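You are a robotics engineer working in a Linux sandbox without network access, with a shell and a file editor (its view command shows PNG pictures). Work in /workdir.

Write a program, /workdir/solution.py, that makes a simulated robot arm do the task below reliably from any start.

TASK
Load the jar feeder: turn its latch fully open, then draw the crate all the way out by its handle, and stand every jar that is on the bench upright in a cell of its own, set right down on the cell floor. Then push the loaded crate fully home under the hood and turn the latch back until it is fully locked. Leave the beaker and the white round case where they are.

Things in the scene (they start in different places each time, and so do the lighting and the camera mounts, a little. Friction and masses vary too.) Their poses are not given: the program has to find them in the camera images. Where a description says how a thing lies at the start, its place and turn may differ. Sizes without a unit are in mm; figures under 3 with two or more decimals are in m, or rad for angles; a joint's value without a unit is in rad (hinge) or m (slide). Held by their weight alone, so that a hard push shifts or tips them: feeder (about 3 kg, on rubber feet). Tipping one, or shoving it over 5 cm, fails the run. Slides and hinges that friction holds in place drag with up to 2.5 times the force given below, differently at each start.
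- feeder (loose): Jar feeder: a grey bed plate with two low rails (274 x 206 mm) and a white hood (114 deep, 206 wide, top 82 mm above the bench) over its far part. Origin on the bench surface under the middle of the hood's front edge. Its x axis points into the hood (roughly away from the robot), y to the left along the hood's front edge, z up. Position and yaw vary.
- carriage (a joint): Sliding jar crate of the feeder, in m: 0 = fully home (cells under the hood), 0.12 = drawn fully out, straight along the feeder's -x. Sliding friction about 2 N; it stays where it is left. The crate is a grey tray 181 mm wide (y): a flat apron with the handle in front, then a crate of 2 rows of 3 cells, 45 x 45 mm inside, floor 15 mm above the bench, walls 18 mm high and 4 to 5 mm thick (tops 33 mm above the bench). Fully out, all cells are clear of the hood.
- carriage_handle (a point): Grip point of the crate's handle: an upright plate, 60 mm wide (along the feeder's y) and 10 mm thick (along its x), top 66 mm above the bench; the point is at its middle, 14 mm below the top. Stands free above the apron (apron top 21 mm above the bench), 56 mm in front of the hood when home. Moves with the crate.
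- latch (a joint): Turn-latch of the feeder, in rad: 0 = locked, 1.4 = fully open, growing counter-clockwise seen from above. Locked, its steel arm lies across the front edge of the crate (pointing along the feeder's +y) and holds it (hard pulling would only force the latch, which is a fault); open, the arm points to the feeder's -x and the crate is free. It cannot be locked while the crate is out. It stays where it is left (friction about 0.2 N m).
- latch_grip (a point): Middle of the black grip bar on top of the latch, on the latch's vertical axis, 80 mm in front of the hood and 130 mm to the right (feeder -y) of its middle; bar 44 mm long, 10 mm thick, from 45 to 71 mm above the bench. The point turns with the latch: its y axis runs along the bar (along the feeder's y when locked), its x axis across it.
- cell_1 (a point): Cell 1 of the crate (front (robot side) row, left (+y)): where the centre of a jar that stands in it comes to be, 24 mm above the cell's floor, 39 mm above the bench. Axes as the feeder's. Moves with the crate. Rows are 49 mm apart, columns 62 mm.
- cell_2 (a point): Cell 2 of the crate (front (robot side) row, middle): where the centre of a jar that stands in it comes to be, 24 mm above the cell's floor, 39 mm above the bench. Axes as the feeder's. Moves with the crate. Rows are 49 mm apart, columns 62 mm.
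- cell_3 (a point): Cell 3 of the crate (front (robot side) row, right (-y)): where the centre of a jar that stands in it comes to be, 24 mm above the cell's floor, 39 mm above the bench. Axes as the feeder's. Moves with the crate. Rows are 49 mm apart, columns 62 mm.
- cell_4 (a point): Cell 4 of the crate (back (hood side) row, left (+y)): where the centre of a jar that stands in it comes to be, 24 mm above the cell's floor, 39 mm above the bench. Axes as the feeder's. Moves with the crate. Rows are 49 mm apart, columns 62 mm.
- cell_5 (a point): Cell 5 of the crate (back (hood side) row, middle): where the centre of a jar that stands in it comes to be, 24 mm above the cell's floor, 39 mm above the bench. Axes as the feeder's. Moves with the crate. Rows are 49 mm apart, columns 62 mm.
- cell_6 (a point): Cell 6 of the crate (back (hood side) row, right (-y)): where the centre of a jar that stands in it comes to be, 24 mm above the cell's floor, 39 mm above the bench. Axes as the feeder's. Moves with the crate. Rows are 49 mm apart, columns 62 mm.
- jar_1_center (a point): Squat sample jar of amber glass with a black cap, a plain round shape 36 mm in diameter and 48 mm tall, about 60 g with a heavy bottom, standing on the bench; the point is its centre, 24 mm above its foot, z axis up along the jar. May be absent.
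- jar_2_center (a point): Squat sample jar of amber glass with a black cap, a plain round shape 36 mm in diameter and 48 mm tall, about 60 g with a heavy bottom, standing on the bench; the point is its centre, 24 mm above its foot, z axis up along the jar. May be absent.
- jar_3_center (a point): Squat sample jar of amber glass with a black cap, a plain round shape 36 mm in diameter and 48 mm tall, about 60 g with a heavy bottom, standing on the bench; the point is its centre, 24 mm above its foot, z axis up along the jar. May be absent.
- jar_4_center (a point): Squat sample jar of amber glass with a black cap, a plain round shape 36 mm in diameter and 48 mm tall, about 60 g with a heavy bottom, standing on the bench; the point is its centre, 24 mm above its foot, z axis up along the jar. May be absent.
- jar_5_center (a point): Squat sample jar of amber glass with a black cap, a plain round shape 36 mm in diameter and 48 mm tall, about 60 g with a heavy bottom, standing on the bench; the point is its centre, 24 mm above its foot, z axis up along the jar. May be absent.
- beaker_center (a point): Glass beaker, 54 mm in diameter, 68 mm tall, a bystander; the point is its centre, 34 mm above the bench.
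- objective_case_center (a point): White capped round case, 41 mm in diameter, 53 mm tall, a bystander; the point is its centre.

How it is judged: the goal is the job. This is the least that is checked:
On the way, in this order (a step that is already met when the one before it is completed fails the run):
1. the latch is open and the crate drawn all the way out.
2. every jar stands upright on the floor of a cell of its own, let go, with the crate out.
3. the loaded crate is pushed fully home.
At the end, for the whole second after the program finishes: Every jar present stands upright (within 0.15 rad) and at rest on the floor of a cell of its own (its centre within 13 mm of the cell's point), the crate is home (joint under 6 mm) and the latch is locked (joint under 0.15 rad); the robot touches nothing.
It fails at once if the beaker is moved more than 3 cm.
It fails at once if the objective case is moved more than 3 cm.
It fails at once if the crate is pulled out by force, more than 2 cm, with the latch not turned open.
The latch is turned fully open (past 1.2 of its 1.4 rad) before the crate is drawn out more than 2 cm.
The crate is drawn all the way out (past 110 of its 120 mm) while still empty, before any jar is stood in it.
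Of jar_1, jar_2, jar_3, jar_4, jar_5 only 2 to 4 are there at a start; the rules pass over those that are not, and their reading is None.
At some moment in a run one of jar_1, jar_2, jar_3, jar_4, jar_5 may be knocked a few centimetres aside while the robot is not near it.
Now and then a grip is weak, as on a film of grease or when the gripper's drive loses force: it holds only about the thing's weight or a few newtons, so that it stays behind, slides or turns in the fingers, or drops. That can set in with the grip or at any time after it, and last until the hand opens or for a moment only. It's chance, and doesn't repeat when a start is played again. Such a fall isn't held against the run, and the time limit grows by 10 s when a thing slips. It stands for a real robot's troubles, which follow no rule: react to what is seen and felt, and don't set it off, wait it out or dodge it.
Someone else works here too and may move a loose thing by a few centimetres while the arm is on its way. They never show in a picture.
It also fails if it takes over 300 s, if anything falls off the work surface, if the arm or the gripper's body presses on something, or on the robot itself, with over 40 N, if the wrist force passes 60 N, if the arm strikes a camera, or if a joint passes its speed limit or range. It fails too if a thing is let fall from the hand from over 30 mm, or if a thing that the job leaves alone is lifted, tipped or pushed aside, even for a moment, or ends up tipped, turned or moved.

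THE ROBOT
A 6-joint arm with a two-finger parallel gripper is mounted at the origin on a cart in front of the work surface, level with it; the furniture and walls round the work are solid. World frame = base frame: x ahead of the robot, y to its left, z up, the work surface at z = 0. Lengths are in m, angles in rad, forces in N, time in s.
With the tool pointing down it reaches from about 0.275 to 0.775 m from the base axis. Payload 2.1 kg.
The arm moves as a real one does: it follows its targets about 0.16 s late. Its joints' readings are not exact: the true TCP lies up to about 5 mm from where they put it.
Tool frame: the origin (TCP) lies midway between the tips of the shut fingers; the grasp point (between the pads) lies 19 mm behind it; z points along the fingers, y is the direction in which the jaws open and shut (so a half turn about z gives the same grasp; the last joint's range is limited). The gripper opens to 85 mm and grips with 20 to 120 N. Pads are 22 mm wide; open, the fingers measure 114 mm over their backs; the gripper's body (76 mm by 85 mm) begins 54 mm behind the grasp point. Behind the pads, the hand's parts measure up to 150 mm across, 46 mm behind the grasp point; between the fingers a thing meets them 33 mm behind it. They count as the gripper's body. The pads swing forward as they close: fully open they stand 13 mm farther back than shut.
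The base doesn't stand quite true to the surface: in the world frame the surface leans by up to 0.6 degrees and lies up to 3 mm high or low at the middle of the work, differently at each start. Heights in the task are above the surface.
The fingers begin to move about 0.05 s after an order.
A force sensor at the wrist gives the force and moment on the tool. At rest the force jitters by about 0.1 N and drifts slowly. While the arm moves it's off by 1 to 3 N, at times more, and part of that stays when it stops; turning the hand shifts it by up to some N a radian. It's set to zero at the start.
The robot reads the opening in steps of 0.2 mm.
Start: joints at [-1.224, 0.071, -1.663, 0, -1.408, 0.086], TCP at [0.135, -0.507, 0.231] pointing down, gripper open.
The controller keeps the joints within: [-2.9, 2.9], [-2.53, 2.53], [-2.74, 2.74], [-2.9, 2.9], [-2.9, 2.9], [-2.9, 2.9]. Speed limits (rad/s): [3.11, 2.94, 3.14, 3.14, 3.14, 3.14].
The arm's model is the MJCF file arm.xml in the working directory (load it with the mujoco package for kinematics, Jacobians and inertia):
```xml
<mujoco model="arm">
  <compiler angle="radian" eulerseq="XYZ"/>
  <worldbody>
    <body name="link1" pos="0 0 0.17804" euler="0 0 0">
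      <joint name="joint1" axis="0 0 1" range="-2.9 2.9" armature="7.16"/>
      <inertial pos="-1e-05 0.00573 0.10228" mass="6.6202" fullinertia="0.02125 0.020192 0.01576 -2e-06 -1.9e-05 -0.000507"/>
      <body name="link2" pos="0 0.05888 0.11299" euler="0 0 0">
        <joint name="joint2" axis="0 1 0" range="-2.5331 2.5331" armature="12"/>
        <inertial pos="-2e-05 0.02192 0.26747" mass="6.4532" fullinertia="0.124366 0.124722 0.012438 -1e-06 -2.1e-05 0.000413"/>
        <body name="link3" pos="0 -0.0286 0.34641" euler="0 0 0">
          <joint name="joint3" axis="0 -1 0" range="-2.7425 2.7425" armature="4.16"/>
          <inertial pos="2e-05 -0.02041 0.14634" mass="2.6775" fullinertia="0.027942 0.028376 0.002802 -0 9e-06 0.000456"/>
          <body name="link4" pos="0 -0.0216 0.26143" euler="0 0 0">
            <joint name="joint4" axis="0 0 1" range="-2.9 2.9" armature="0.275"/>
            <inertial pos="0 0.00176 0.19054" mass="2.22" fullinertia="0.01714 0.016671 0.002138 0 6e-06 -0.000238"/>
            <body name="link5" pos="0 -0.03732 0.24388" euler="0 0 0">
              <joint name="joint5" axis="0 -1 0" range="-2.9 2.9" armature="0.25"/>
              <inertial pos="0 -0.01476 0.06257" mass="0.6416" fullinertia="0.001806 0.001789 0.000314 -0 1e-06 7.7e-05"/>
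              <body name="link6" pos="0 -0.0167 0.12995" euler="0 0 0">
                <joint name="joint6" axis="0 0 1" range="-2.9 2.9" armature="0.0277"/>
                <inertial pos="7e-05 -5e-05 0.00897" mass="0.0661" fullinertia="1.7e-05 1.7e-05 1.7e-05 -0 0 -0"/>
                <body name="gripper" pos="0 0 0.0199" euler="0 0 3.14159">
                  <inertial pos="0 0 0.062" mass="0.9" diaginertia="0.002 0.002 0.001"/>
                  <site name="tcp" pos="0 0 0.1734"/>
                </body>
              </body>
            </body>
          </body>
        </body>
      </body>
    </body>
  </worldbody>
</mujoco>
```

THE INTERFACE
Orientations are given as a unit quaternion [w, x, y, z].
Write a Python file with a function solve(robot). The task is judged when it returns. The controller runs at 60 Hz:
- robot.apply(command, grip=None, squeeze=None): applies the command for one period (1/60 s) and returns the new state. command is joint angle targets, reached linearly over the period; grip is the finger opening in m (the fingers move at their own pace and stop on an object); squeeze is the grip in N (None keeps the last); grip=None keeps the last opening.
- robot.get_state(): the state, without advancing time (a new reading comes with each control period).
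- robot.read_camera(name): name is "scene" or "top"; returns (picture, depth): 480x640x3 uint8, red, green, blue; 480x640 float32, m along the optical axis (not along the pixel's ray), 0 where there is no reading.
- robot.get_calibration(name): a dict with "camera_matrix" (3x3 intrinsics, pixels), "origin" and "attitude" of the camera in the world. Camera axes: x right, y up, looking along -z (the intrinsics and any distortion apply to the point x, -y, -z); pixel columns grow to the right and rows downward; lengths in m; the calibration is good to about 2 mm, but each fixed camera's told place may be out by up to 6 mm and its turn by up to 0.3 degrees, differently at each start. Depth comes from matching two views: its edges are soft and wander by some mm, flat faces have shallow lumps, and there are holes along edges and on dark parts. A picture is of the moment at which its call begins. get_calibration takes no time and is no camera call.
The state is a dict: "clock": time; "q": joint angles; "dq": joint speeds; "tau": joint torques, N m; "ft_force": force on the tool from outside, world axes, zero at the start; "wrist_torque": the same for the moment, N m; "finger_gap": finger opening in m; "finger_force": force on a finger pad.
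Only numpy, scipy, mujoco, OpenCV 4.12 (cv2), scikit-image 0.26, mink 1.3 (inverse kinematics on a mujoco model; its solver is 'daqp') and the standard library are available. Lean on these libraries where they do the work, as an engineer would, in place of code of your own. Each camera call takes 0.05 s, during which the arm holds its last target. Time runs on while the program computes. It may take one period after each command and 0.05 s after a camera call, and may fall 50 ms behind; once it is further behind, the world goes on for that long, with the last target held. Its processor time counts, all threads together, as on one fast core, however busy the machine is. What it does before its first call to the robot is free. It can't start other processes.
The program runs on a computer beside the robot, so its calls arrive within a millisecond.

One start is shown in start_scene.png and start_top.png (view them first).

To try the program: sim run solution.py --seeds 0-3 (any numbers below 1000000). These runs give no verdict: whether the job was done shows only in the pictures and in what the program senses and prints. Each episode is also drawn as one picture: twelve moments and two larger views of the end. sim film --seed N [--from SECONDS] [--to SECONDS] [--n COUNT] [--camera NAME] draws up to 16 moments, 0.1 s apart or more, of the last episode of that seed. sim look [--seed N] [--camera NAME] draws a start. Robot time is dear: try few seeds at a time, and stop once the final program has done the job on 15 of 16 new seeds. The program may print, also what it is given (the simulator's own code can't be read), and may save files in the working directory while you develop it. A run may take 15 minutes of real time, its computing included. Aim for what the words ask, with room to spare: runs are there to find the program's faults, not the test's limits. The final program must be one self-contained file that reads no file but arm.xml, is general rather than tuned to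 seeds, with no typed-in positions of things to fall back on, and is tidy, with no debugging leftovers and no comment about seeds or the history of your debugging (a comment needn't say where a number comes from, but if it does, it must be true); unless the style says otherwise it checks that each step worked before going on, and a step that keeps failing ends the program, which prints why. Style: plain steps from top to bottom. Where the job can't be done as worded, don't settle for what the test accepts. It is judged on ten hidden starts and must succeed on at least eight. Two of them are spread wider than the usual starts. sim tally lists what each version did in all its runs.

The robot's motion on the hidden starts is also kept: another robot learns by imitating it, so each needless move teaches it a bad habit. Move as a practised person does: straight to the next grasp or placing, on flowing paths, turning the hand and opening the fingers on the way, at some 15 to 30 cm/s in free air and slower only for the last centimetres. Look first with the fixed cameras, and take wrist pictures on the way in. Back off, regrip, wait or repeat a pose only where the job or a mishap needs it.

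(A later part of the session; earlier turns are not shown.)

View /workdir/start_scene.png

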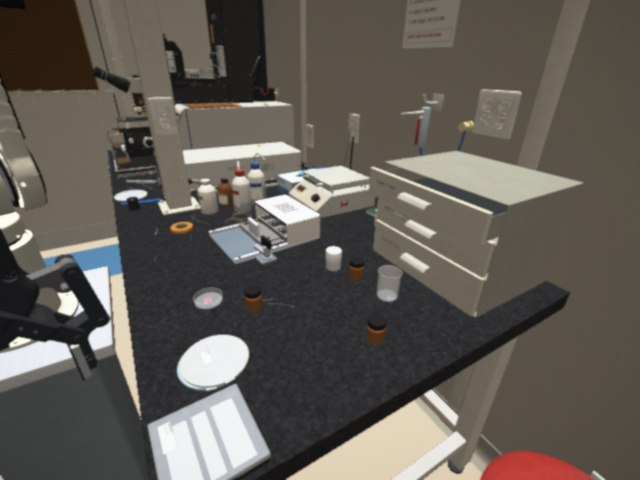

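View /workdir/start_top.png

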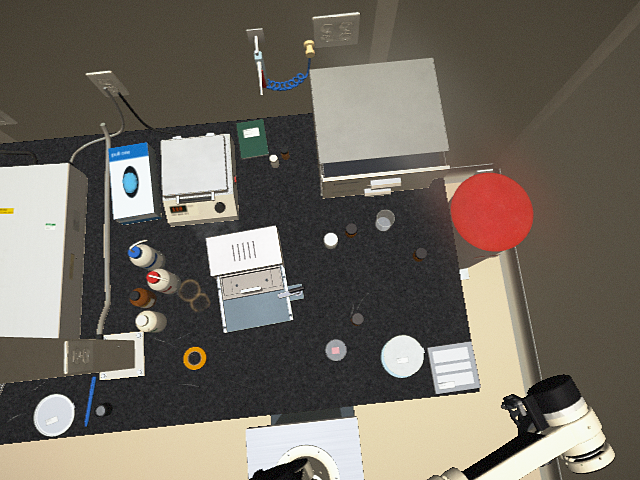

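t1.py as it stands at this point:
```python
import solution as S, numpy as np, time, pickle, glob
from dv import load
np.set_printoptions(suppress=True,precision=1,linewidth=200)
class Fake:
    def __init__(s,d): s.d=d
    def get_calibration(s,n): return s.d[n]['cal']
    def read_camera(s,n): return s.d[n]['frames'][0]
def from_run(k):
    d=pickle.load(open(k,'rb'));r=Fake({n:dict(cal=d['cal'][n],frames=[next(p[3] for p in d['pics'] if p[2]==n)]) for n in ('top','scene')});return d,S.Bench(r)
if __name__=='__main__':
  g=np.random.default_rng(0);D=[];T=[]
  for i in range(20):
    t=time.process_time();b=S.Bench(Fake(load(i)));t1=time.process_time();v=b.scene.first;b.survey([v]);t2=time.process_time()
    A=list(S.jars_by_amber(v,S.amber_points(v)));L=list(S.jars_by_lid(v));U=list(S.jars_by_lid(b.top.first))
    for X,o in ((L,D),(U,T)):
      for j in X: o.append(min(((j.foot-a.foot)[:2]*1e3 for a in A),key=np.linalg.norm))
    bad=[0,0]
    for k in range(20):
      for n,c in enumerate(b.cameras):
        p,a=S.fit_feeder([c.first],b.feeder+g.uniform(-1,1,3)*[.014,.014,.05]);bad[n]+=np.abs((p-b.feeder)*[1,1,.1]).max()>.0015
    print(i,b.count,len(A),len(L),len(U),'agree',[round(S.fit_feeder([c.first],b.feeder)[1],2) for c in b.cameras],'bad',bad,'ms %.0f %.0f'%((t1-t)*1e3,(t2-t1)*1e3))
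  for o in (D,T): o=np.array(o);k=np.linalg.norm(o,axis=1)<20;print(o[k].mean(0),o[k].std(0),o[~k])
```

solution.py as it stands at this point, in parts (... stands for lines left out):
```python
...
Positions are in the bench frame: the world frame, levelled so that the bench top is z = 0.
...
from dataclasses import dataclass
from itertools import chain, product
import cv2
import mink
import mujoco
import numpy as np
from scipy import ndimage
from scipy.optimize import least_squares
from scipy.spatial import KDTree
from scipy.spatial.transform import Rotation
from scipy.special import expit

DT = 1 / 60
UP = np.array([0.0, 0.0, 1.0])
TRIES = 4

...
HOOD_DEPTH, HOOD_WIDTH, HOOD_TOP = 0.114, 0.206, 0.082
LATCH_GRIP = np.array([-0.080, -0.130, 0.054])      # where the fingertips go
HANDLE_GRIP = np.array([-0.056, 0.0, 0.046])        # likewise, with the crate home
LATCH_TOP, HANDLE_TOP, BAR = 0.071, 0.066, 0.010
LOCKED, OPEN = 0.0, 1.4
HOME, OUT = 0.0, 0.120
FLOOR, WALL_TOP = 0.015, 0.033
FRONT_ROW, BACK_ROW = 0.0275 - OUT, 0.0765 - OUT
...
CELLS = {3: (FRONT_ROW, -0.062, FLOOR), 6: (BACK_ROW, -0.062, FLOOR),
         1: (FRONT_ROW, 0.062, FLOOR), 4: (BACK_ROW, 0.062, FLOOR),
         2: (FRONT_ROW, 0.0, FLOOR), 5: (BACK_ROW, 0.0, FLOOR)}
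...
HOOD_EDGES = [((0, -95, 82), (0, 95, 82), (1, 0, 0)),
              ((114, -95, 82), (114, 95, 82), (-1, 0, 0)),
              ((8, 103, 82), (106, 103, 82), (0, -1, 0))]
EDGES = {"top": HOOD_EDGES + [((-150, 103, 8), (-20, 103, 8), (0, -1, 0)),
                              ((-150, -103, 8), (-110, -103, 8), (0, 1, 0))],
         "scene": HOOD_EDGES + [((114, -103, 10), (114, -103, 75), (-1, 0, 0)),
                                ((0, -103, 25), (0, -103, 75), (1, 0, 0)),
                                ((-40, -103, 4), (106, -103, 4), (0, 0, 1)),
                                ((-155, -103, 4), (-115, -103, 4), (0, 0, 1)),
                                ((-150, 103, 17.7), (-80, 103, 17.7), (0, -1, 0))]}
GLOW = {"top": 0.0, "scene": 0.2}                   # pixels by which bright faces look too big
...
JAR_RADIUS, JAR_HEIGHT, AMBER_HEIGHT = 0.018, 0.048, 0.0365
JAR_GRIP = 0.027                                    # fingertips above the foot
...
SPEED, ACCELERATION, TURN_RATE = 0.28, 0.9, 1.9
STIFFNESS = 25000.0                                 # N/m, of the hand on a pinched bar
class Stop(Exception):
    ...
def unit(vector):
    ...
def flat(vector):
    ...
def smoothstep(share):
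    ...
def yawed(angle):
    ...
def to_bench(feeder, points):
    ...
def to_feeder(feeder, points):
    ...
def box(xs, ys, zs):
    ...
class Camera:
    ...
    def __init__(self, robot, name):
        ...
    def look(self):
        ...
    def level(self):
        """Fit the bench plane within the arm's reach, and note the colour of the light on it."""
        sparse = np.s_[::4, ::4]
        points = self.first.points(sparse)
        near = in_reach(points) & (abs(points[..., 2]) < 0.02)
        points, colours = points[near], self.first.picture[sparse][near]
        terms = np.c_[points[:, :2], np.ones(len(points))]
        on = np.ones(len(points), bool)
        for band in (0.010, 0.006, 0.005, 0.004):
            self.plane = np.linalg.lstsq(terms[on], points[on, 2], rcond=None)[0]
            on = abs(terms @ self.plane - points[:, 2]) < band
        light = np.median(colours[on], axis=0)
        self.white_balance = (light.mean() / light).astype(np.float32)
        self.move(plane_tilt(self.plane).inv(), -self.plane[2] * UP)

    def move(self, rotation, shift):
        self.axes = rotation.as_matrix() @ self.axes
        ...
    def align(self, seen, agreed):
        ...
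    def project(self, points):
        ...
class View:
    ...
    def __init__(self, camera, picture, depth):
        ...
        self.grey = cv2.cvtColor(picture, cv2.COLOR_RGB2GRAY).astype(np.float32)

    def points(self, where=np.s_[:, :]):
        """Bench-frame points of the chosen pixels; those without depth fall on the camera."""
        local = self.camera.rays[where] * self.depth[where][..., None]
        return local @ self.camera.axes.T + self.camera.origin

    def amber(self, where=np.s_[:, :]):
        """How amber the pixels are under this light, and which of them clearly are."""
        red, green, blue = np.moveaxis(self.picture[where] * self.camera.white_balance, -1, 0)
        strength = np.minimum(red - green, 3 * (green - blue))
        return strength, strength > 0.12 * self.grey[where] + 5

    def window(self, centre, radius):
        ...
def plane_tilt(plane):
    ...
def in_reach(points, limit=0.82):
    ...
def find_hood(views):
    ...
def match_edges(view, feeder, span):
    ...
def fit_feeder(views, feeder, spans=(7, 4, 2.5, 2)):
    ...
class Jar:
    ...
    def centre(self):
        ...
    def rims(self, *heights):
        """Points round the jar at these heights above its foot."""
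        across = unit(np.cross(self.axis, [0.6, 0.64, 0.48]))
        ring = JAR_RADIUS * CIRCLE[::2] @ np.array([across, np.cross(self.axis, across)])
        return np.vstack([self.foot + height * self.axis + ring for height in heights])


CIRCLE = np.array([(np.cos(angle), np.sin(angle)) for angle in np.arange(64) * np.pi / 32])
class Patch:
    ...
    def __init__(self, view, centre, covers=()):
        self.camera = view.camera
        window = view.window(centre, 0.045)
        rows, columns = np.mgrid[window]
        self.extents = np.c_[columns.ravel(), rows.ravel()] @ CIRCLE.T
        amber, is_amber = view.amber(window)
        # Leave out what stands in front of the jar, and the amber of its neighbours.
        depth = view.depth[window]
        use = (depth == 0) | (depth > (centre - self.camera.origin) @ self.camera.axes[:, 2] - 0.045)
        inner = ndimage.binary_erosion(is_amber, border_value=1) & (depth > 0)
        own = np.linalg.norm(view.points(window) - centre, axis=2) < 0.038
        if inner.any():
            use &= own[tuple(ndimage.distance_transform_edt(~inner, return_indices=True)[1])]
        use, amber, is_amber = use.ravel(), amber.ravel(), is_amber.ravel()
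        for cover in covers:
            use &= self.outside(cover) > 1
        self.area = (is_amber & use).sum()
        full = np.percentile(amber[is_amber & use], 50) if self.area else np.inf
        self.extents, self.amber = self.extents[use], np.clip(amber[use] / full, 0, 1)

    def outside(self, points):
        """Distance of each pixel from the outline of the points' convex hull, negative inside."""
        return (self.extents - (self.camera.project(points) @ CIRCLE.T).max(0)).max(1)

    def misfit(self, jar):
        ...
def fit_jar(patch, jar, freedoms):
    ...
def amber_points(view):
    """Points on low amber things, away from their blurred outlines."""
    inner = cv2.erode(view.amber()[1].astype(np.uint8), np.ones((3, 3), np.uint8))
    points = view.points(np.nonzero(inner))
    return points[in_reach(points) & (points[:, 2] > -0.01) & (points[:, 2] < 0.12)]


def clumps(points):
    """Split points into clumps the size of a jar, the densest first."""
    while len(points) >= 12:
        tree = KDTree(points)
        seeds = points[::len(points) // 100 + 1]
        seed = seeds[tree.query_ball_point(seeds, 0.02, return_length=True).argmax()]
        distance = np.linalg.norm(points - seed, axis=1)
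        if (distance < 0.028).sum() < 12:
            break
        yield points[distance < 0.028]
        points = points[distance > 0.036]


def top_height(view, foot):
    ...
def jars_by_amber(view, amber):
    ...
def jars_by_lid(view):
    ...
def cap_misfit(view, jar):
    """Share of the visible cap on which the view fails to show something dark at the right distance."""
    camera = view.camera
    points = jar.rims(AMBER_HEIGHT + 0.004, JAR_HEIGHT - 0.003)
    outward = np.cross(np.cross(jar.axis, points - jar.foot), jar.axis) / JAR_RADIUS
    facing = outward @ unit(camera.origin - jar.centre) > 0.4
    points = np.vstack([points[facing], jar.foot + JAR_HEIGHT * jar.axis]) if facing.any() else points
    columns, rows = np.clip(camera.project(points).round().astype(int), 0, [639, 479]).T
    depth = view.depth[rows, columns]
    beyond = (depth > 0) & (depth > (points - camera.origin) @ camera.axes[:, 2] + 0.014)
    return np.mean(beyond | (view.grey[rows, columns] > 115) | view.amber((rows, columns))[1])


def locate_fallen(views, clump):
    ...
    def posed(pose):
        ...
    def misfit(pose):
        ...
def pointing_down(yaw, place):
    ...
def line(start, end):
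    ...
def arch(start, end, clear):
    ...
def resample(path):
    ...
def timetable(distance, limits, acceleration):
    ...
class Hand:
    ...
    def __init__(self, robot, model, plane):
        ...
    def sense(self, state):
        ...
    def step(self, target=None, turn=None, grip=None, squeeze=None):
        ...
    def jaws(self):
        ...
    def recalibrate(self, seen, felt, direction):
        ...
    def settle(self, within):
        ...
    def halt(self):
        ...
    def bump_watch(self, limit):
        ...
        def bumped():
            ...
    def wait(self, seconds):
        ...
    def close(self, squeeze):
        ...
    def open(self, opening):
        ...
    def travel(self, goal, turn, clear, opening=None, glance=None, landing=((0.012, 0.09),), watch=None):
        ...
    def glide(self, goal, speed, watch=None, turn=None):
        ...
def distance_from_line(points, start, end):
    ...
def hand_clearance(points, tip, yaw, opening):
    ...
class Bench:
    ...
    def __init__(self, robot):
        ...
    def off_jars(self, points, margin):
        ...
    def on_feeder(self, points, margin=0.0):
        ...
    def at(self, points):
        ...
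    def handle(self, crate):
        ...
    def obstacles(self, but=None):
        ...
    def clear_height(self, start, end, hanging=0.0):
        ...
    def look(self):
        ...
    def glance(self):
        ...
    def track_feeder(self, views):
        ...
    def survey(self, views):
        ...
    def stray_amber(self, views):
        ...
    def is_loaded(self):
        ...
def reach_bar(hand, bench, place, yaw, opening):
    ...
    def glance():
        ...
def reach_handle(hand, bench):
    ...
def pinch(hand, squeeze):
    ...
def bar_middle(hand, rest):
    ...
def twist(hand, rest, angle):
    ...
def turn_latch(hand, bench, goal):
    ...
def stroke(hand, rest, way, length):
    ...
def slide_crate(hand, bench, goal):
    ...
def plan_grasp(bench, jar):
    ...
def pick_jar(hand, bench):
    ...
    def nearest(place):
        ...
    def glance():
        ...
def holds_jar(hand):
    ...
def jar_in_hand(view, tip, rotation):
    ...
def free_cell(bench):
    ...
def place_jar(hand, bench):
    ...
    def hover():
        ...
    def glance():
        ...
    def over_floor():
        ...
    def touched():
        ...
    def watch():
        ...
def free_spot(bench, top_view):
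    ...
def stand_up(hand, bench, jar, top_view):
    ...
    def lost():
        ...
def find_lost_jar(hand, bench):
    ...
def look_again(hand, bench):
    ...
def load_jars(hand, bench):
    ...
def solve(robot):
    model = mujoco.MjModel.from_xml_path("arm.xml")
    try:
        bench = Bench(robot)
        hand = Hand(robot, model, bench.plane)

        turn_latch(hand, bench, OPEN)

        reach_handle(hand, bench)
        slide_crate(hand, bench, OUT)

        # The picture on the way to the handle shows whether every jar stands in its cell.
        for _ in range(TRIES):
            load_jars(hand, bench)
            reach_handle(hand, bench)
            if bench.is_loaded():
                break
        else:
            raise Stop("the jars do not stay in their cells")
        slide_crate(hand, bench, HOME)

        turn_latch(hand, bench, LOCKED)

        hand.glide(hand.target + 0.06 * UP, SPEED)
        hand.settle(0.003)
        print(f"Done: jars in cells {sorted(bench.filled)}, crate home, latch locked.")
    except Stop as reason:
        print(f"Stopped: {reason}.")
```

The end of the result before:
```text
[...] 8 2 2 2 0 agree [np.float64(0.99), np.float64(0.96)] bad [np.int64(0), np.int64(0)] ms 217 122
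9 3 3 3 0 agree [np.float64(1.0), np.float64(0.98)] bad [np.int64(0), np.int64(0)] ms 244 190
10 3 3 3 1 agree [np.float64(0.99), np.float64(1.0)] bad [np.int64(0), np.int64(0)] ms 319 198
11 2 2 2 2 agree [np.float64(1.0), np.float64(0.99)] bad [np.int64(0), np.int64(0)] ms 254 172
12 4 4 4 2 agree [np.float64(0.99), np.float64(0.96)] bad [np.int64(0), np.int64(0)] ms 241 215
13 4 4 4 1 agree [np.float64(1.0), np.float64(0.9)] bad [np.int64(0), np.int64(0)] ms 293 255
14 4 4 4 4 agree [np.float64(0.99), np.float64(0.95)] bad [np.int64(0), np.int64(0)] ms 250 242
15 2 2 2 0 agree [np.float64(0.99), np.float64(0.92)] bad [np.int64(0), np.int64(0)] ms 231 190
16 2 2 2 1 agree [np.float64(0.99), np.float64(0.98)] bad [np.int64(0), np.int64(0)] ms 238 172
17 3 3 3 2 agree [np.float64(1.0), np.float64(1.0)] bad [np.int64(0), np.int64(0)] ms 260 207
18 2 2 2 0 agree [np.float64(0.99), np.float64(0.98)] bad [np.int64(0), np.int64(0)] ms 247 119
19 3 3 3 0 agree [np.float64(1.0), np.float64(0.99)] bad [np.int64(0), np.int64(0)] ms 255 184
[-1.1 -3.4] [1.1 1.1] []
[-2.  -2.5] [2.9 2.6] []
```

```bash
cd /workdir; python - <<'E'
from t1 import *
import cProfile,pstats
b=S.Bench(Fake(load(13)));v=b.scene.first
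cProfile.run('for i in range(10): b.survey([b.scene.look()])','/tmp/p');pstats.Stats('/tmp/p').sort_stats('tottime').print_stats(12)
for i in (2,8,9,15,18,19):
  b=S.Bench(Fake(load(i)));view=b.top.first;points = view.points(np.nonzero(view.grey < 115))
  for lid in S.clumps(points[(abs(points[:, 2] - .048) < 0.007) & S.in_reach(points)]):
        foot = S.flat(np.percentile(lid, [5, 95], axis=0).mean(0));spread = np.sqrt(np.linalg.eigvalsh(np.cov(lid[:, :2].T)))
        w = view.window(foot + .048 * S.UP, 0.04);near, grey = view.points(w), view.grey[w];radius = np.linalg.norm(S.flat(near - foot), axis=2);middle, ring = radius < 0.011, (radius > 0.027) & (radius < 0.04)
        print(i,foot*1e3,len(lid),spread*1e3,middle.sum(),np.median(near[middle,2])*1e3,np.median(grey[middle]),(near[ring,2]>.025).sum(),len(b.off_jars(foot[None],.02))==0)
E
grep -c '^$' solution.py; grep -E '^(def|class) ' solution.py | sort | uniq -d; env | grep -i thread
```

```text
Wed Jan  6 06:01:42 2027    /tmp/p

         430173 function calls (429923 primitive calls) in 0.803 seconds

   Ordered by: internal time
   List reduced from 306 to 12 due to restriction <12>

   ncalls  tottime  percall  cumtime  percall filename:lineno(function)
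     8320    0.159    0.000    0.159    0.000 {method 'reduce' of 'numpy.ufunc' objects}
      170    0.069    0.000    0.069    0.000 /workdir/solution.py:151(points)
     1500    0.055    0.000    0.211    0.000 /workdir/solution.py:296(outside)
       60    0.027    0.000    0.028    0.000 /workdir/solution.py:156(amber)
      750    0.019    0.000    0.391    0.001 /workdir/solution.py:300(misfit)
     1500    0.019    0.000    0.159    0.000 /workdir/solution.py:263(rims)
       20    0.018    0.001    0.018    0.001 {method 'nonzero' of 'numpy.ndarray' objects}
       20    0.015    0.001    0.015    0.001 /workdir/solution.py:175(in_reach)


2 [ 402.1 -377.5    0. ] 54 [5.7 6.5] 47 46.78631482171669 44.0 0 True
2 [ 635.6 -194.4    0. ] 51 [5.8 6.7] 45 45.677963576234546 47.0 0 True
2 [ 596.4 -123.7    0. ] 46 [5.9 6.8] 43 43.63892210592945 50.0 0 True
2 [481.5 616.6   0. ] 40 [ 2.3 12.7] 204 55.77311938717477 80.0 107 False
2 [540.6 404.1   0. ] 39 [ 5.1 13.3] 118 64.73543646345992 50.0 79 False
2 [649.6 374.2   0. ] 35 [ 2.4 14.9] 160 75.47840215975022 97.0 66 False
2 [574.2 331.    0. ] 35 [ 3.9 14. ] 136 88.0602485503753 96.0 39 False
2 [375.  462.4   0. ] 34 [ 1.8 14.4] 194 72.39582403536848 79.0 102 False
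2 [504.8 530.    0. ] 25 [2.3 8.4] 88 14.199618379511447 50.0 24 False
2 [529.1 612.2   0. ] 23 [1.2 8.5] 177 53.36672113085284 80.0 142 False
2 [ 799.7 -150.4    0. ] 24 [ 2.3 13.6] 68 33.437221233427515 90.0 160 False
2 [465.3 375.    0. ] 27 [ 3.3 14.7] 144 68.44932334315334 95.5 59 False
2 [418.8 463.6   0. ] 15 [1.9 7.6] 148 62.36150843405264 80.0 85 False
2 [514.7  -5.2   0. ] 14 [ 2.4 10.1] 47 43.85396839164013 50.0 10 False
2 [649.7  14.    0. ] 17 [ 0.9 15.7] 71 47.947287956571216 88.0 166 False
2 [541.7 114.9   0. ] 12 [ 1.4 14.2] 49 36.826398694861595 175.0 40 False
2 [604.  151.7   0. ] 12 [ 0.8 16.3] 63 48.10022473095299 186.0 174 False
8 [ 470.7 -250.     0. ] 52 [5.4 6.7] 47 47.88261040659325 76.0 0 True
8 [494.3 612.9   0. ] 59 [ 1.9 15.1] 192 54.74301546792615 89.0 136 False
8 [ 524.8 -203.8    0. ] 37 [5.2 6.3] 42 42.6292486231733 73.5 0 True
8 [410.7 458.8   0. ] 32 [ 1.1 12.5] 182 64.83858656852071 90.0 87 False
8 [574.3 326.7   0. ] 31 [ 2.8 13.2] 161 74.48786827972941 109.0 59 False
8 [426.7  -4.9   0. ] 27 [ 3.4 10.9] 48 45.50474606786325 83.0 9 False
8 [ 695.1 -400.9    0. ] 32 [ 3.9 13.4] 76 17.255539542391006 109.0 33 False
8 [468.  376.2   0. ] 28 [ 3.8 13.8] 141 81.33136091905224 139.0 37 False
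8 [644.5 369.    0. ] 27 [ 6.  11.7] 142 65.16048912289763 108.0 65 False
8 [495. 528.   0.] 26 [ 1.7 13.9] 83 8.690723786395349 46.0 58 False
8 [545.1 401.4   0. ] 25 [ 4.9 13.2] 135 62.37055876117337 52.0 59 False
8 [541.2 609.4   0. ] 18 [1.1 6.3] 192 56.81423945485542 90.0 167 False
8 [366.4 454.8   0. ] 18 [1.2 8.1] 188 71.40235802381744 90.0 90 False
8 [ 799.9 -156.1    0. ] 19 [ 0.9 15.4] 74 20.859159444862275 71.0 174 False
8 [551.1  18.6   0. ] 13 [ 0.4 13.1] 67 44.50895554211742 82.0 177 False
9 [ 467.2 -328.     0. ] 56 [5.4 7.3] 46 48.879727961594014 76.0 0 True
9 [ 639.9 -155.     0. ] 49 [5.7 6.6] 43 46.60952074825242 86.0 0 True
9 [ 429.1 -122.     0. ] 48 [5.8 6.1] 46 45.889461096004005 84.0 0 True
9 [524.8 609.8   0. ] 41 [ 1.3 13.1] 195 60.82485745341604 93.0 127 False
9 [374.7 463.7   0. ] 38 [ 3.7 15. ] 153 62.48263709774648 92.0 89 False
9 [473.4 614.5   0. ] 28 [ 3.3 10.1] 187 56.783627665137004 93.0 76 False
9 [ 730.6 -293.7    0. ] 22 [ 3.  10.5] 68 15.941920039830638 102.0 15 False
9 [468.5 371.8   0. ] 24 [ 4.4 10.9] 132 69.50335277425302 115.5 48 False
9 [450.4 128.    0. ] 23 [ 1. 12.] 61 44.21137460434865 206.0 38 False
9 [554.9 398.8   0. ] 23 [ 8.6 12.4] 90 22.32942198502186 47.0 115 False
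9 [499.1  13.9   0. ] 23 [ 3.8 15.3] 46 57.22994312288132 70.5 6 False
9 [ 799.9 -150.8    0. ] 16 [ 1.4 12.6] 78 22.890880347617216 104.0 168 False
9 [582.  323.9   0. ] 15 [1.5 9.8] 160 78.95211843195015 110.0 76 False
15 [ 558.6 -231.7    0. ] 56 [6.  6.5] 45 45.77654372560303 106.0 0 True
15 [ 455.1 -278.7    0. ] 44 [5.5 8.4] 49 48.984843381134624 114.0 0 True
15 [385.3 455.5   0. ] 40 [ 1.6 15.2] 199 64.93879731806106 110.0 140 False
15 [485.6 610.7   0. ] 35 [ 1.8 14.8] 217 57.44712711029742 114.0 124 False
15 [540.2 402.    0. ] 29 [ 4.2 12.6] 142 59.82006856087929 72.5 74 False
15 [482.3 -23.4   0. ] 19 [ 3.6 11.8] 47 53.94565754266311 86.0 21 False
15 [ 727.8 -357.3    0. ] 19 [ 4.4 12.4] 70 16.642142631102086 108.0 46 False
15 [494.1 527.    0. ] 17 [ 1.4 13.1] 83 8.283916023580362 62.0 51 False
15 [790.2 134.3   0. ] 14 [ 0.8 10.2] 65 46.98085263958207 126.0 183 False
18 [ 543. -420.    0.] 50 [5.7 7.4] 44 45.11517771614271 44.0 0 True
18 [ 595.7 -164.5    0. ] 47 [5.3 6.7] 42 46.24907852456206 48.5 0 True
18 [511.9 617.9   0. ] 41 [ 2.6 14.5] 170 55.367227312978386 93.0 131 False
18 [396.7 467.1   0. ] 40 [ 1.3 15.5] 180 69.85897320730462 93.5 117 False
18 [526.6 424.1   0. ] 32 [ 9.2 13. ] 74 48.167737565712244 72.5 118 False
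18 [471.5 382.    0. ] 23 [ 3.9 13.8] 130 70.72685309062688 120.0 44 False
18 [513.1  63.9   0. ] 22 [ 1.1 13.4] 52 42.518638415860785 160.0 51 False
18 [507.3 535.4   0. ] 16 [1.8 9.7] 86 10.410240063056243 52.5 22 False
18 [666.9 374.4   0. ] 17 [ 2.  11.2] 139 66.56032418324864 106.0 73 False
18 [472.4 617.7   0. ] 13 [2.  5.7] 157 61.68925611874343 93.0 83 False
18 [798.1 135.8   0. ] 12 [1.4 6.1] 69 42.51104760409263 86.0 160 False
18 [576.5  72.4   0. ] 13 [ 0.7 12.4] 67 51.6103664607066 188.0 224 False
19 [ 571.  -242.4    0. ] 58 [5.2 8.5] 41 48.69360761389041 62.0 0 True
19 [ 591.7 -163.1    0. ] 56 [5.4 7.8] 41 47.41183481041311 62.0 0 True
19 [ 377.1 -222.8    0. ] 42 [5.2 6.1] 50 44.19784795252723 78.5 0 True
19 [490.4 621.1   0. ] 43 [ 1.3 16.5] 187 60.6188026331278 103.0 133 False
19 [378.5 465.5   0. ] 36 [ 1.8 15. ] 188 72.61032886623408 98.5 112 False
19 [531.1 -88.6   0. ] 25 [ 3.3 12.3] 37 51.79766084680293 78.0 5 False
19 [493.9 533.2   0. ] 24 [ 2.4 11.3] 85 5.031595498332209 56.0 27 False
19 [473.3 377.4   0. ] 25 [ 2.8 14.5] 122 59.340917390625194 117.5 54 False
19 [ 799.  -151.6    0. ] 19 [ 1.8 14.5] 73 21.49310905159019 107.0 182 False
19 [550.7 407.1   0. ] 16 [ 5.  11.2] 98 62.2511041054502 57.5 83 False
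19 [588.7 331.7   0. ] 16 [ 3.  12.1] 112 80.4582880948742 114.0 84 False
19 [ 709.9 -307.9    0. ] 14 [2.4 9.8] 63 20.709539835487067 114.0 30 False
19 [545.   31.1   0. ] 15 [ 3.1 13.2] 56 42.82046240955151 170.5 59 False
196
```

```bash
cd /workdir; cat > ed.py <<'E'
s=open('solution.py').read()
def rep(a,b):
    global s
    assert s.count(a)>=1,a
    s=s.replace(a,b)
def between(a,b,new):
    global s
    i=s.index(a);j=s.index(b,i) if b else len(s);s=s[:i]+new+s[j:]
def save(): open('solution.py','w').write(s)
E
python - <<'E'
exec(open('ed.py').read())
rep('''        self.move(plane_tilt(self.plane).inv(), -self.plane[2] * UP)
''','''        self.move(plane_tilt(self.plane).inv(), -self.plane[2] * UP)
        left, top, width, height = cv2.boundingRect(self.project(points[on]).astype(np.float32))
        self.work_area = np.s_[max(top - 25, 0):top + height + 10, max(left - 10, 0):left + width + 10]
''')
rep('''    def amber(self, where=np.s_[:, :]):''','''    def work_points(self, mask):
        """Points of the work area's pixels that are picked by the mask and lie within reach."""
        area = self.camera.work_area
        rows, columns = np.nonzero(mask)
        points = self.points((rows + area[0].start, columns + area[1].start))
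        return points[in_reach(points)]

    def amber(self, where):''')
rep('''    inner = cv2.erode(view.amber()[1].astype(np.uint8), np.ones((3, 3), np.uint8))
    points = view.points(np.nonzero(inner))
    return points[in_reach(points) & (points[:, 2] > -0.01) & (points[:, 2] < 0.12)]''','''    is_amber = view.amber(view.camera.work_area)[1]
    points = view.work_points(cv2.erode(is_amber.astype(np.uint8), np.ones((3, 3), np.uint8)))
    return points[(points[:, 2] > -0.01) & (points[:, 2] < 0.12)]''')
rep('''    points = view.points(np.nonzero(view.grey < 115))
    for lid in clumps(points[(abs(points[:, 2] - JAR_HEIGHT) < 0.007) & in_reach(points)]):
        foot = flat(np.percentile(lid, [5, 95], axis=0).mean(0))
        spread = np.sqrt(np.linalg.eigvalsh(np.cov(lid[:, :2].T)))
        window = view.window(foot + JAR_HEIGHT * UP, 0.04)
        near, grey = view.points(window), view.grey[window]
        radius = np.linalg.norm(flat(near - foot), axis=2)
        middle, ring = radius < 0.011, (radius > 0.027) & (radius < 0.04)
        if (0.006 < spread[0] and spread[1] < 0.0115 and middle.sum() >= 12
                and abs(np.median(near[middle, 2]) - JAR_HEIGHT) < 0.006 and np.median(grey[middle]) < 115
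                and (near[ring, 2] > 0.025).sum() < 0.5 * middle.sum()):
''','''    camera, area = view.camera, view.camera.work_area
    heights = camera.rays[area] @ camera.axes[2] * view.depth[area] + camera.origin[2]
    for lid in clumps(view.work_points((abs(heights - JAR_HEIGHT) < 0.007) & (view.grey[area] < DARK))):
        spread = np.sqrt(abs(np.linalg.eigvalsh(np.cov(lid[:, :2].T))))
        if spread[0] < 0.0045 or spread[1] > 0.0115:
            continue
        foot = flat(np.percentile(lid, [5, 95], axis=0).mean(0))
        window = view.window(foot + JAR_HEIGHT * UP, 0.04)
        near, grey = view.points(window), view.grey[window]
        radius = np.linalg.norm(flat(near - foot), axis=2)
        middle, ring = radius < 0.011, (radius > 0.027) & (radius < 0.04)
        if (middle.sum() >= 12 and (near[ring, 2] > 0.025).sum() < 0.3 * middle.sum()
                and abs(np.median(near[middle, 2]) - JAR_HEIGHT) < 0.006 and np.median(grey[middle]) < DARK):
''')
rep("view.grey[rows, columns] > 115","view.grey[rows, columns] > DARK")
rep("\n\n# Motion.","\nDARK = 130                                          # grey level below which a cap shows, even in glare\n\n# Motion.")
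between("        across = unit(np.cross(self.axis, [0.6","\n\nCIRCLE",'''        x, y, z = self.axis
        tipped = np.eye(3)[:2] - np.outer([x, y], [x, y, 1 + z]) / (1 + z + 1e-12)
        ring = JAR_RADIUS * CIRCLE[::2] @ tipped
        return np.vstack([self.foot + height * self.axis + ring for height in heights])
''')
rep("self.extents = np.c_[columns.ravel(), rows.ravel()] @ CIRCLE.T","self.extents = (CIRCLE @ [columns.ravel(), rows.ravel()]).astype(np.float32)")
rep("self.extents[use], np.clip","np.compress(use, self.extents, axis=1), np.clip")
rep("        return (self.extents - (self.camera.project(points) @ CIRCLE.T).max(0)).max(1)","        return (self.extents - (CIRCLE @ self.camera.project(points).T).max(1, keepdims=True)).max(0)")
rep("tree = KDTree(points)\n        seeds = points[::len(points) // 100 + 1]\n        seed = seeds[tree.query_ball_point(seeds, 0.02, return_length=True).argmax()]","seeds = points[::len(points) // 100 + 1]\n        seed = seeds[(cdist(seeds, points) < 0.02).sum(1).argmax()]")
rep("from scipy.spatial.transform","from scipy.spatial.distance import cdist\nfrom scipy.spatial.transform")
rep('''    model = mujoco.MjModel''','''    cv2.setNumThreads(1)
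    model = mujoco.MjModel''')
save()
E
export OMP_NUM_THREADS=1 OPENBLAS_NUM_THREADS=1; python t1.py | sed 's/np.[a-z0-9]*//g'
cat > t6.py <<'E'
from t1 import *
import sys
g=np.random.default_rng(1)
for k in sorted(glob.glob('data/run_*.pkl')):
    d,b=from_run(k);print(k,b.count);f0=b.feeder.copy();pics=d['pics']
    for i,(t,tag,n,x) in enumerate(pics):
        if n!='scene' or t==0: continue
        v=S.View(b.scene,*x);b.feeder=f0.copy();p,a=S.fit_feeder([v],f0,(2.5,));s='%5.1f %-9s agree %.2f d %s'%(t,tag,a,(p-f0)*[1e3,1e3,57])
        l=next((l for l in d['log'] if l['clock']>t+.01),None)
        if tag=='place_jar' and l['finger_force']>5: r=S.jar_in_hand(v,l['p'],S.pointing_down(f0[2]+np.pi/2,l['p']));s+=' inhand %s'%(r if r is None else r*1e3)
        b.crate=S.OUT;t0=time.process_time();b.survey([v]);s+=' jars %d %.0fms tops %s'%(len(b.jars),(time.process_time()-t0)*1e3,[(h:=S.top_height(v,b.at(c))) and round(h*1e3) for c in S.CELLS.values()])
        if pics[i-1][2]=='top' and pics[i-1][0]==t:
            V=[v,S.View(b.top,*pics[i-1][3])];ok=0;miss=0
            for j in range(12):
                an=g.uniform(0,6.3);b.feeder=f0+[.03*np.cos(an),.03*np.sin(an),g.uniform(-.15,.15)]*np.array(g.uniform(.3,1.5))
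                p,a=S.fit_feeder([v],b.feeder,(2.5,));miss+=a>=.7 and np.abs((p-b.feeder)*[1,1,.1]).max()<.003
                b.track_feeder(V);ok+=np.abs((b.feeder-f0)*[1,1,.1]).max()<.002
            s+=' refind %d/12 missed %d'%(ok,miss)
        print('  ',s)
E
python t6.py
```

```text
0 3 3 3 3 agree [(1.0), (0.99)] bad [(0), (0)] ms 126 27
1 2 2 2 2 agree [(1.0), (1.0)] bad [(0), (0)] ms 115 24
2 3 3 3 3 agree [(1.0), (0.98)] bad [(0), (0)] ms 126 28
3 2 2 2 2 agree [(1.0), (0.99)] bad [(0), (0)] ms 117 29
4 3 3 3 3 agree [(0.99), (0.98)] bad [(0), (0)] ms 95 31
5 2 2 2 2 agree [(1.0), (0.96)] bad [(0), (0)] ms 89 25
6 4 4 4 4 agree [(1.0), (0.94)] bad [(0), (0)] ms 110 37
7 3 3 3 3 agree [(1.0), (0.98)] bad [(0), (0)] ms 115 26
8 2 2 2 2 agree [(0.99), (0.96)] bad [(0), (0)] ms 102 17
9 3 3 3 3 agree [(1.0), (0.98)] bad [(0), (0)] ms 108 25
10 3 3 3 3 agree [(0.99), (1.0)] bad [(0), (0)] ms 111 23
11 2 2 2 2 agree [(1.0), (0.99)] bad [(0), (0)] ms 106 23
12 4 4 4 4 agree [(0.99), (0.96)] bad [(0), (0)] ms 110 33
13 4 4 2 4 agree [(1.0), (0.9)] bad [(0), (0)] ms 116 34
14 4 4 4 4 agree [(0.99), (0.95)] bad [(0), (0)] ms 113 34
15 2 2 2 2 agree [(0.99), (0.92)] bad [(0), (0)] ms 102 23
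16 2 2 2 2 agree [(0.99), (0.98)] bad [(0), (0)] ms 97 21
17 3 3 3 3 agree [(1.0), (1.0)] bad [(0), (0)] ms 107 28
18 2 2 2 2 agree [(0.99), (0.98)] bad [(0), (0)] ms 94 17
19 3 3 2 3 agree [(1.0), (0.99)] bad [(0), (0)] ms 103 25
[-1.2 -3.4] [1. 1.] []
[-2.2 -2.5] [3.3 2.6] []
data/run_3410840.pkl 4
     2.3 reach_bar agree 0.95 d [-0.  0. -0.] jars 4 32ms tops [None, None, None, None, None, None]
     5.7           agree 0.93 d [-0.  -0.1  0. ] jars 4 34ms tops [None, None, None, None, None, None] refind 12/12 missed 0
     7.0 reach_bar agree 0.93 d [-0.  -0.1  0. ] jars 4 33ms tops [None, None, None, None, None, None]
     9.8           agree 0.88 d [ 0.2  0.4 -0. ] jars 4 34ms tops [None, None, None, None, None, None] refind 12/12 missed 0
    12.0 pick_jar  agree 0.92 d [ 0.1  0.2 -0. ] jars 4 35ms tops [None, None, None, None, None, None]
    14.4 end       agree 0.88 d [ 0.3  0.5 -0.1] jars 2 24ms tops [None, None, None, None, None, None] refind 12/12 missed 0
data/run_3436461.pkl 4
     2.3 reach_bar agree 0.95 d [ 0.  0. -0.] jars 4 31ms tops [None, None, None, None, None, None]
     5.9           agree 0.93 d [-0.   0.1 -0. ] jars 4 32ms tops [None, None, None, None, None, None] refind 12/12 missed 0
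     7.1 reach_bar agree 0.94 d [-0.   0.1 -0. ] jars 4 27ms tops [None, None, None, None, None, 49]
    10.1           agree 0.84 d [-0.2  0.2 -0. ] jars 4 38ms tops [None, None, None, None, None, None] refind 11/12 missed 0
    12.3 pick_jar  agree 0.80 d [-0.  -0.1  0.2] jars 2 26ms tops [None, None, None, None, None, None]
    15.7 place_jar agree 0.84 d [-0.2  0.2 -0. ] inhand [ -0.4   0.  -26.8] jars 3 20ms tops [None, None, None, None, None, None]
    18.1 pick_jar  agree 0.87 d [-0.2  0.2 -0. ] jars 3 20ms tops [None, None, None, None, None, None]
    20.3 place_jar agree 0.85 d [-0.2  0.2 -0. ] inhand [  0.7  -0.1 -27.2] jars 2 16ms tops [63, None, None, None, None, None]
    22.9 pick_jar  agree 0.84 d [-0.2  0.1  0. ] jars 2 23ms tops [61, 62, None, None, None, None]
    25.8 place_jar agree 0.86 d [-0.2  0.2 -0. ] inhand [  0.9  -0.1 -27.7] jars 2 16ms tops [61, 65, None, None, None, None]
    28.8 pick_jar  agree 0.87 d [-0.3  0.2 -0. ] jars 1 17ms tops [62, 64, 59, None, None, None]
    31.5 place_jar agree 0.86 d [-0.2  0.2 -0.1] inhand [  0.1  -0.  -26.7] jars 0 7ms tops [63, 64, 59, None, None, None]
    34.2 reach_bar agree 0.86 d [-0.2  0.2 -0. ] jars 0 11ms tops [62, 62, 61, 66, None, None]
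    37.2           agree 0.91 d [-0.3  0.1 -0.1] jars 0 5ms tops [None, None, None, None, None, 67] refind 12/12 missed 0
    38.5 reach_bar agree 0.95 d [-0.4  0.1 -0. ] jars 0 5ms tops [None, None, None, None, None, None]
    41.6           agree 0.96 d [-0.5  0.   0. ] jars 0 5ms tops [None, None, None, None, None, None] refind 12/12 missed 0
    42.3 end       agree 0.97 d [-0.3  0.  -0.1] jars 0 4ms tops [None, None, None, None, None, None] refind 12/12 missed 0
data/run_3489040.pkl 2
     2.5 reach_bar agree 0.90 d [-0.  -0.1  0. ] jars 2 18ms tops [None, None, None, None, None, None]
     6.0           agree 0.90 d [-0.  0.  0.] jars 2 23ms tops [None, None, None, None, None, None] refind 12/12 missed 0
     7.2 reach_bar agree 0.91 d [0. 0. 0.] jars 2 22ms tops [None, None, None, None, None, None]
    10.3           agree 0.87 d [0.  0.1 0. ] jars 2 17ms tops [None, None, None, None, None, None] refind 11/12 missed 0
    12.3 pick_jar  agree 0.79 d [ 0.2  0.2 -0.2] jars 2 23ms tops [None, None, None, None, None, None]
    14.9 place_jar agree 0.89 d [0.  0.1 0. ] inhand [  3.6  -1.7 -27.5] jars 1 14ms tops [None, None, None, None, None, None]
    17.8 pick_jar  agree 0.85 d [-0.1 -0.1 -0. ] jars 1 17ms tops [62, None, None, None, None, None]
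    20.3 place_jar agree 0.87 d [-0.   0.1  0. ] inhand [  3.3  -1.6 -28. ] jars 0 11ms tops [61, None, None, None, None, None]
    23.1 reach_bar agree 0.87 d [0.  0.1 0. ] jars 0 5ms tops [61, 67, None, None, None, None]
    26.0           agree 0.91 d [0. 0. 0.] jars 0 9ms tops [None, None, None, None, None, 70] refind 9/12 missed 0
    27.3 reach_bar agree 0.91 d [-0.1 -0.   0. ] jars 0 9ms tops [None, None, None, None, None, None]
    30.4           agree 0.90 d [-0.  0.  0.] jars 0 4ms tops [None, None, None, None, None, None] refind 11/12 missed 0
    31.1 end       agree 0.91 d [-0.1 -0.1  0. ] jars 0 4ms tops [None, None, None, None, None, None] refind 9/12 missed 0
data/run_3639170.pkl 4
     3.0 reach_bar agree 0.94 d [-0.  0. -0.] jars 4 45ms tops [None, None, None, None, None, None]
     7.5           agree 0.91 d [-0. -0. -0.] jars 4 32ms tops [None, None, None, None, None, None] refind 8/12 missed 0
     8.7 reach_bar agree 0.91 d [ 0.   0.1 -0. ] jars 4 36ms tops [None, None, None, None, None, 53]
    11.6           agree 0.84 d [-0.2 -0.2  0.1] jars 4 34ms tops [None, None, None, None, None, None] refind 11/12 missed 0
    14.1 pick_jar  agree 0.73 d [ 0.1 -0.2  0.1] jars 4 39ms tops [None, None, None, None, None, None]
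    17.3 place_jar agree 0.86 d [-0.1 -0.2  0.1] inhand [  0.3  -0.1 -26. ] jars 3 30ms tops [None, None, None, None, None, None]
    20.3 pick_jar  agree 0.79 d [-0.2 -0.3  0. ] jars 2 22ms tops [63, None, None, None, None, None]
    23.2 place_jar agree 0.82 d [-0.1  0.1  0.1] inhand [  0.7  -0.2 -25.7] jars 2 23ms tops [62, None, None, None, None, None]
    26.2 pick_jar  agree 0.83 d [-0.1 -0.1  0.1] jars 2 24ms tops [64, 64, None, None, None, None]
    29.5 place_jar agree 0.83 d [-0.1  0.   0.1] inhand [ -0.5   0.1 -26.1] jars 1 16ms tops [64, 63, None, None, 42, None]
    32.2 pick_jar  agree 0.71 d [-0.5 -0.3  0.1] jars 1 18ms tops [62, 63, 61, None, None, None]
    34.7 place_jar agree 0.86 d [-0.1 -0.1  0. ] inhand [  1.1  -0.3 -27.5] jars 0 13ms tops [63, 66, 57, None, None, None]
    37.8 reach_bar agree 0.86 d [-0.1 -0.1  0. ] jars 0 12ms tops [64, 64, 56, 64, None, None]
    40.7           agree 0.90 d [ 0.1  0.  -0.1] jars 0 5ms tops [None, None, None, None, None, 66] refind 12/12 missed 0
    42.2 reach_bar agree 0.91 d [ 0.   0.1 -0. ] jars 0 12ms tops [None, None, None, None, None, None]
    45.2           agree 0.93 d [-0.1 -0.2  0.1] jars 0 5ms tops [None, None, None, None, None, None] refind 11/12 missed 0
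    46.0 end       agree 0.94 d [-0.1 -0.1  0. ] jars 0 5ms tops [None, None, None, None, None, None] refind 12/12 missed 0
data/run_3714046.pkl 3
     2.4 reach_bar agree 0.98 d [ 0.2  0.1 -0.1] jars 3 27ms tops [None, None, None, None, None, 56]
     6.0           agree 0.96 d [ 0.2  0.1 -0.2] jars 3 28ms tops [None, None, None, None, None, None] refind 11/12 missed 0
     7.3 reach_bar agree 0.97 d [ 0.1  0.1 -0.1] jars 3 27ms tops [None, None, None, None, None, 57]
    10.2           agree 0.87 d [-0.2  0.1  0.1] jars 3 27ms tops [None, None, None, None, None, None] refind 11/12 missed 0
    12.4 pick_jar  agree 0.78 d [-0.2  0.1  0.4] jars 3 25ms tops [None, None, None, None, None, None]
    15.3 place_jar agree 0.85 d [-0.1  0.1  0.1] inhand [  2.6   0.2 -25.8] jars 2 19ms tops [None, None, None, None, None, None]
    18.1 pick_jar  agree 0.79 d [-0.3 -0.1 -0. ] jars 2 19ms tops [63, None, None, None, None, None]
    20.6 place_jar agree 0.79 d [-0.1  0.2  0.1] inhand [  2.6   0.2 -25.3] jars 1 11ms tops [62, None, None, None, None, None]
    23.0 pick_jar  agree 0.82 d [ 0.1  0.3 -0. ] jars 1 12ms tops [63, None, None, None, None, None]
    25.5 place_jar agree 0.86 d [-0.2  0.1  0.1] inhand [  2.1   0.2 -32. ] jars 0 5ms tops [63, 60, None, None, None, None]
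    28.1 reach_bar agree 0.88 d [-0.2  0.2  0. ] jars 0 6ms tops [63, 61, 59, None, None, None]
    30.9           agree 0.93 d [-0.4  0.1 -0. ] jars 0 5ms tops [None, None, None, None, None, 72] refind 12/12 missed 0
    32.4 reach_bar agree 0.96 d [-0.2  0.1 -0.1] jars 0 4ms tops [None, None, None, None, None, None]
    35.5           agree 1.00 d [-0.1  0.1 -0. ] jars 0 5ms tops [None, None, None, None, None, None] refind 11/12 missed 0
    36.3 end       agree 0.98 d [-0.3  0.1 -0. ] jars 0 4ms tops [None, None, None, None, None, None] refind 11/12 missed 0
data/run_3821219.pkl 2
     2.4 reach_bar agree 0.98 d [ 0.6  0.2 -0.2] jars 2 17ms tops [None, None, None, None, None, None]
     5.9           agree 0.98 d [ 0.5  0.2 -0.2] jars 2 20ms tops [None, None, None, None, None, None] refind 11/12 missed 0
     7.2 reach_bar agree 0.97 d [ 0.1  0.  -0.1] jars 2 15ms tops [None, None, None, None, None, 55]
    10.1           agree 0.94 d [-0.4 -0.   0. ] jars 2 22ms tops [None, None, None, None, None, None] refind 11/12 missed 0
    11.9 pick_jar  agree 0.85 d [-1.1 -0.4 -0.1] jars 2 25ms tops [None, None, None, None, None, None]
    14.5 place_jar agree 0.92 d [ 0.1  0.1 -0.2] inhand [  1.2   0.2 -25.6] jars 1 13ms tops [None, None, None, None, None, None]
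    17.0 pick_jar  agree 0.81 d [-0.1 -0.   0.3] jars 1 20ms tops [62, None, None, None, None, None]
    19.2 place_jar agree 0.92 d [ 0.2  0.3 -0.2] inhand [  1.7   0.3 -25.4] jars 0 5ms tops [63, None, None, None, None, None]
    21.9 reach_bar agree 0.95 d [-0.3 -0.   0. ] jars 0 5ms tops [62, 65, None, None, None, None]
    24.8           agree 0.93 d [-0.2 -0.  -0.3] jars 0 4ms tops [None, None, None, None, None, 72] refind 10/12 missed 0
    26.3 reach_bar agree 0.96 d [-0.1 -0.1 -0.3] jars 0 7ms tops [None, None, None, None, None, 53]
    29.4           agree 0.97 d [ 0.3  0.2 -0.2] jars 0 11ms tops [None, None, None, None, None, None] refind 12/12 missed 0
    30.2 end       agree 0.96 d [-0.1  0.  -0.3] jars 0 4ms tops [None, None, None, None, None, None] refind 10/12 missed 0
```

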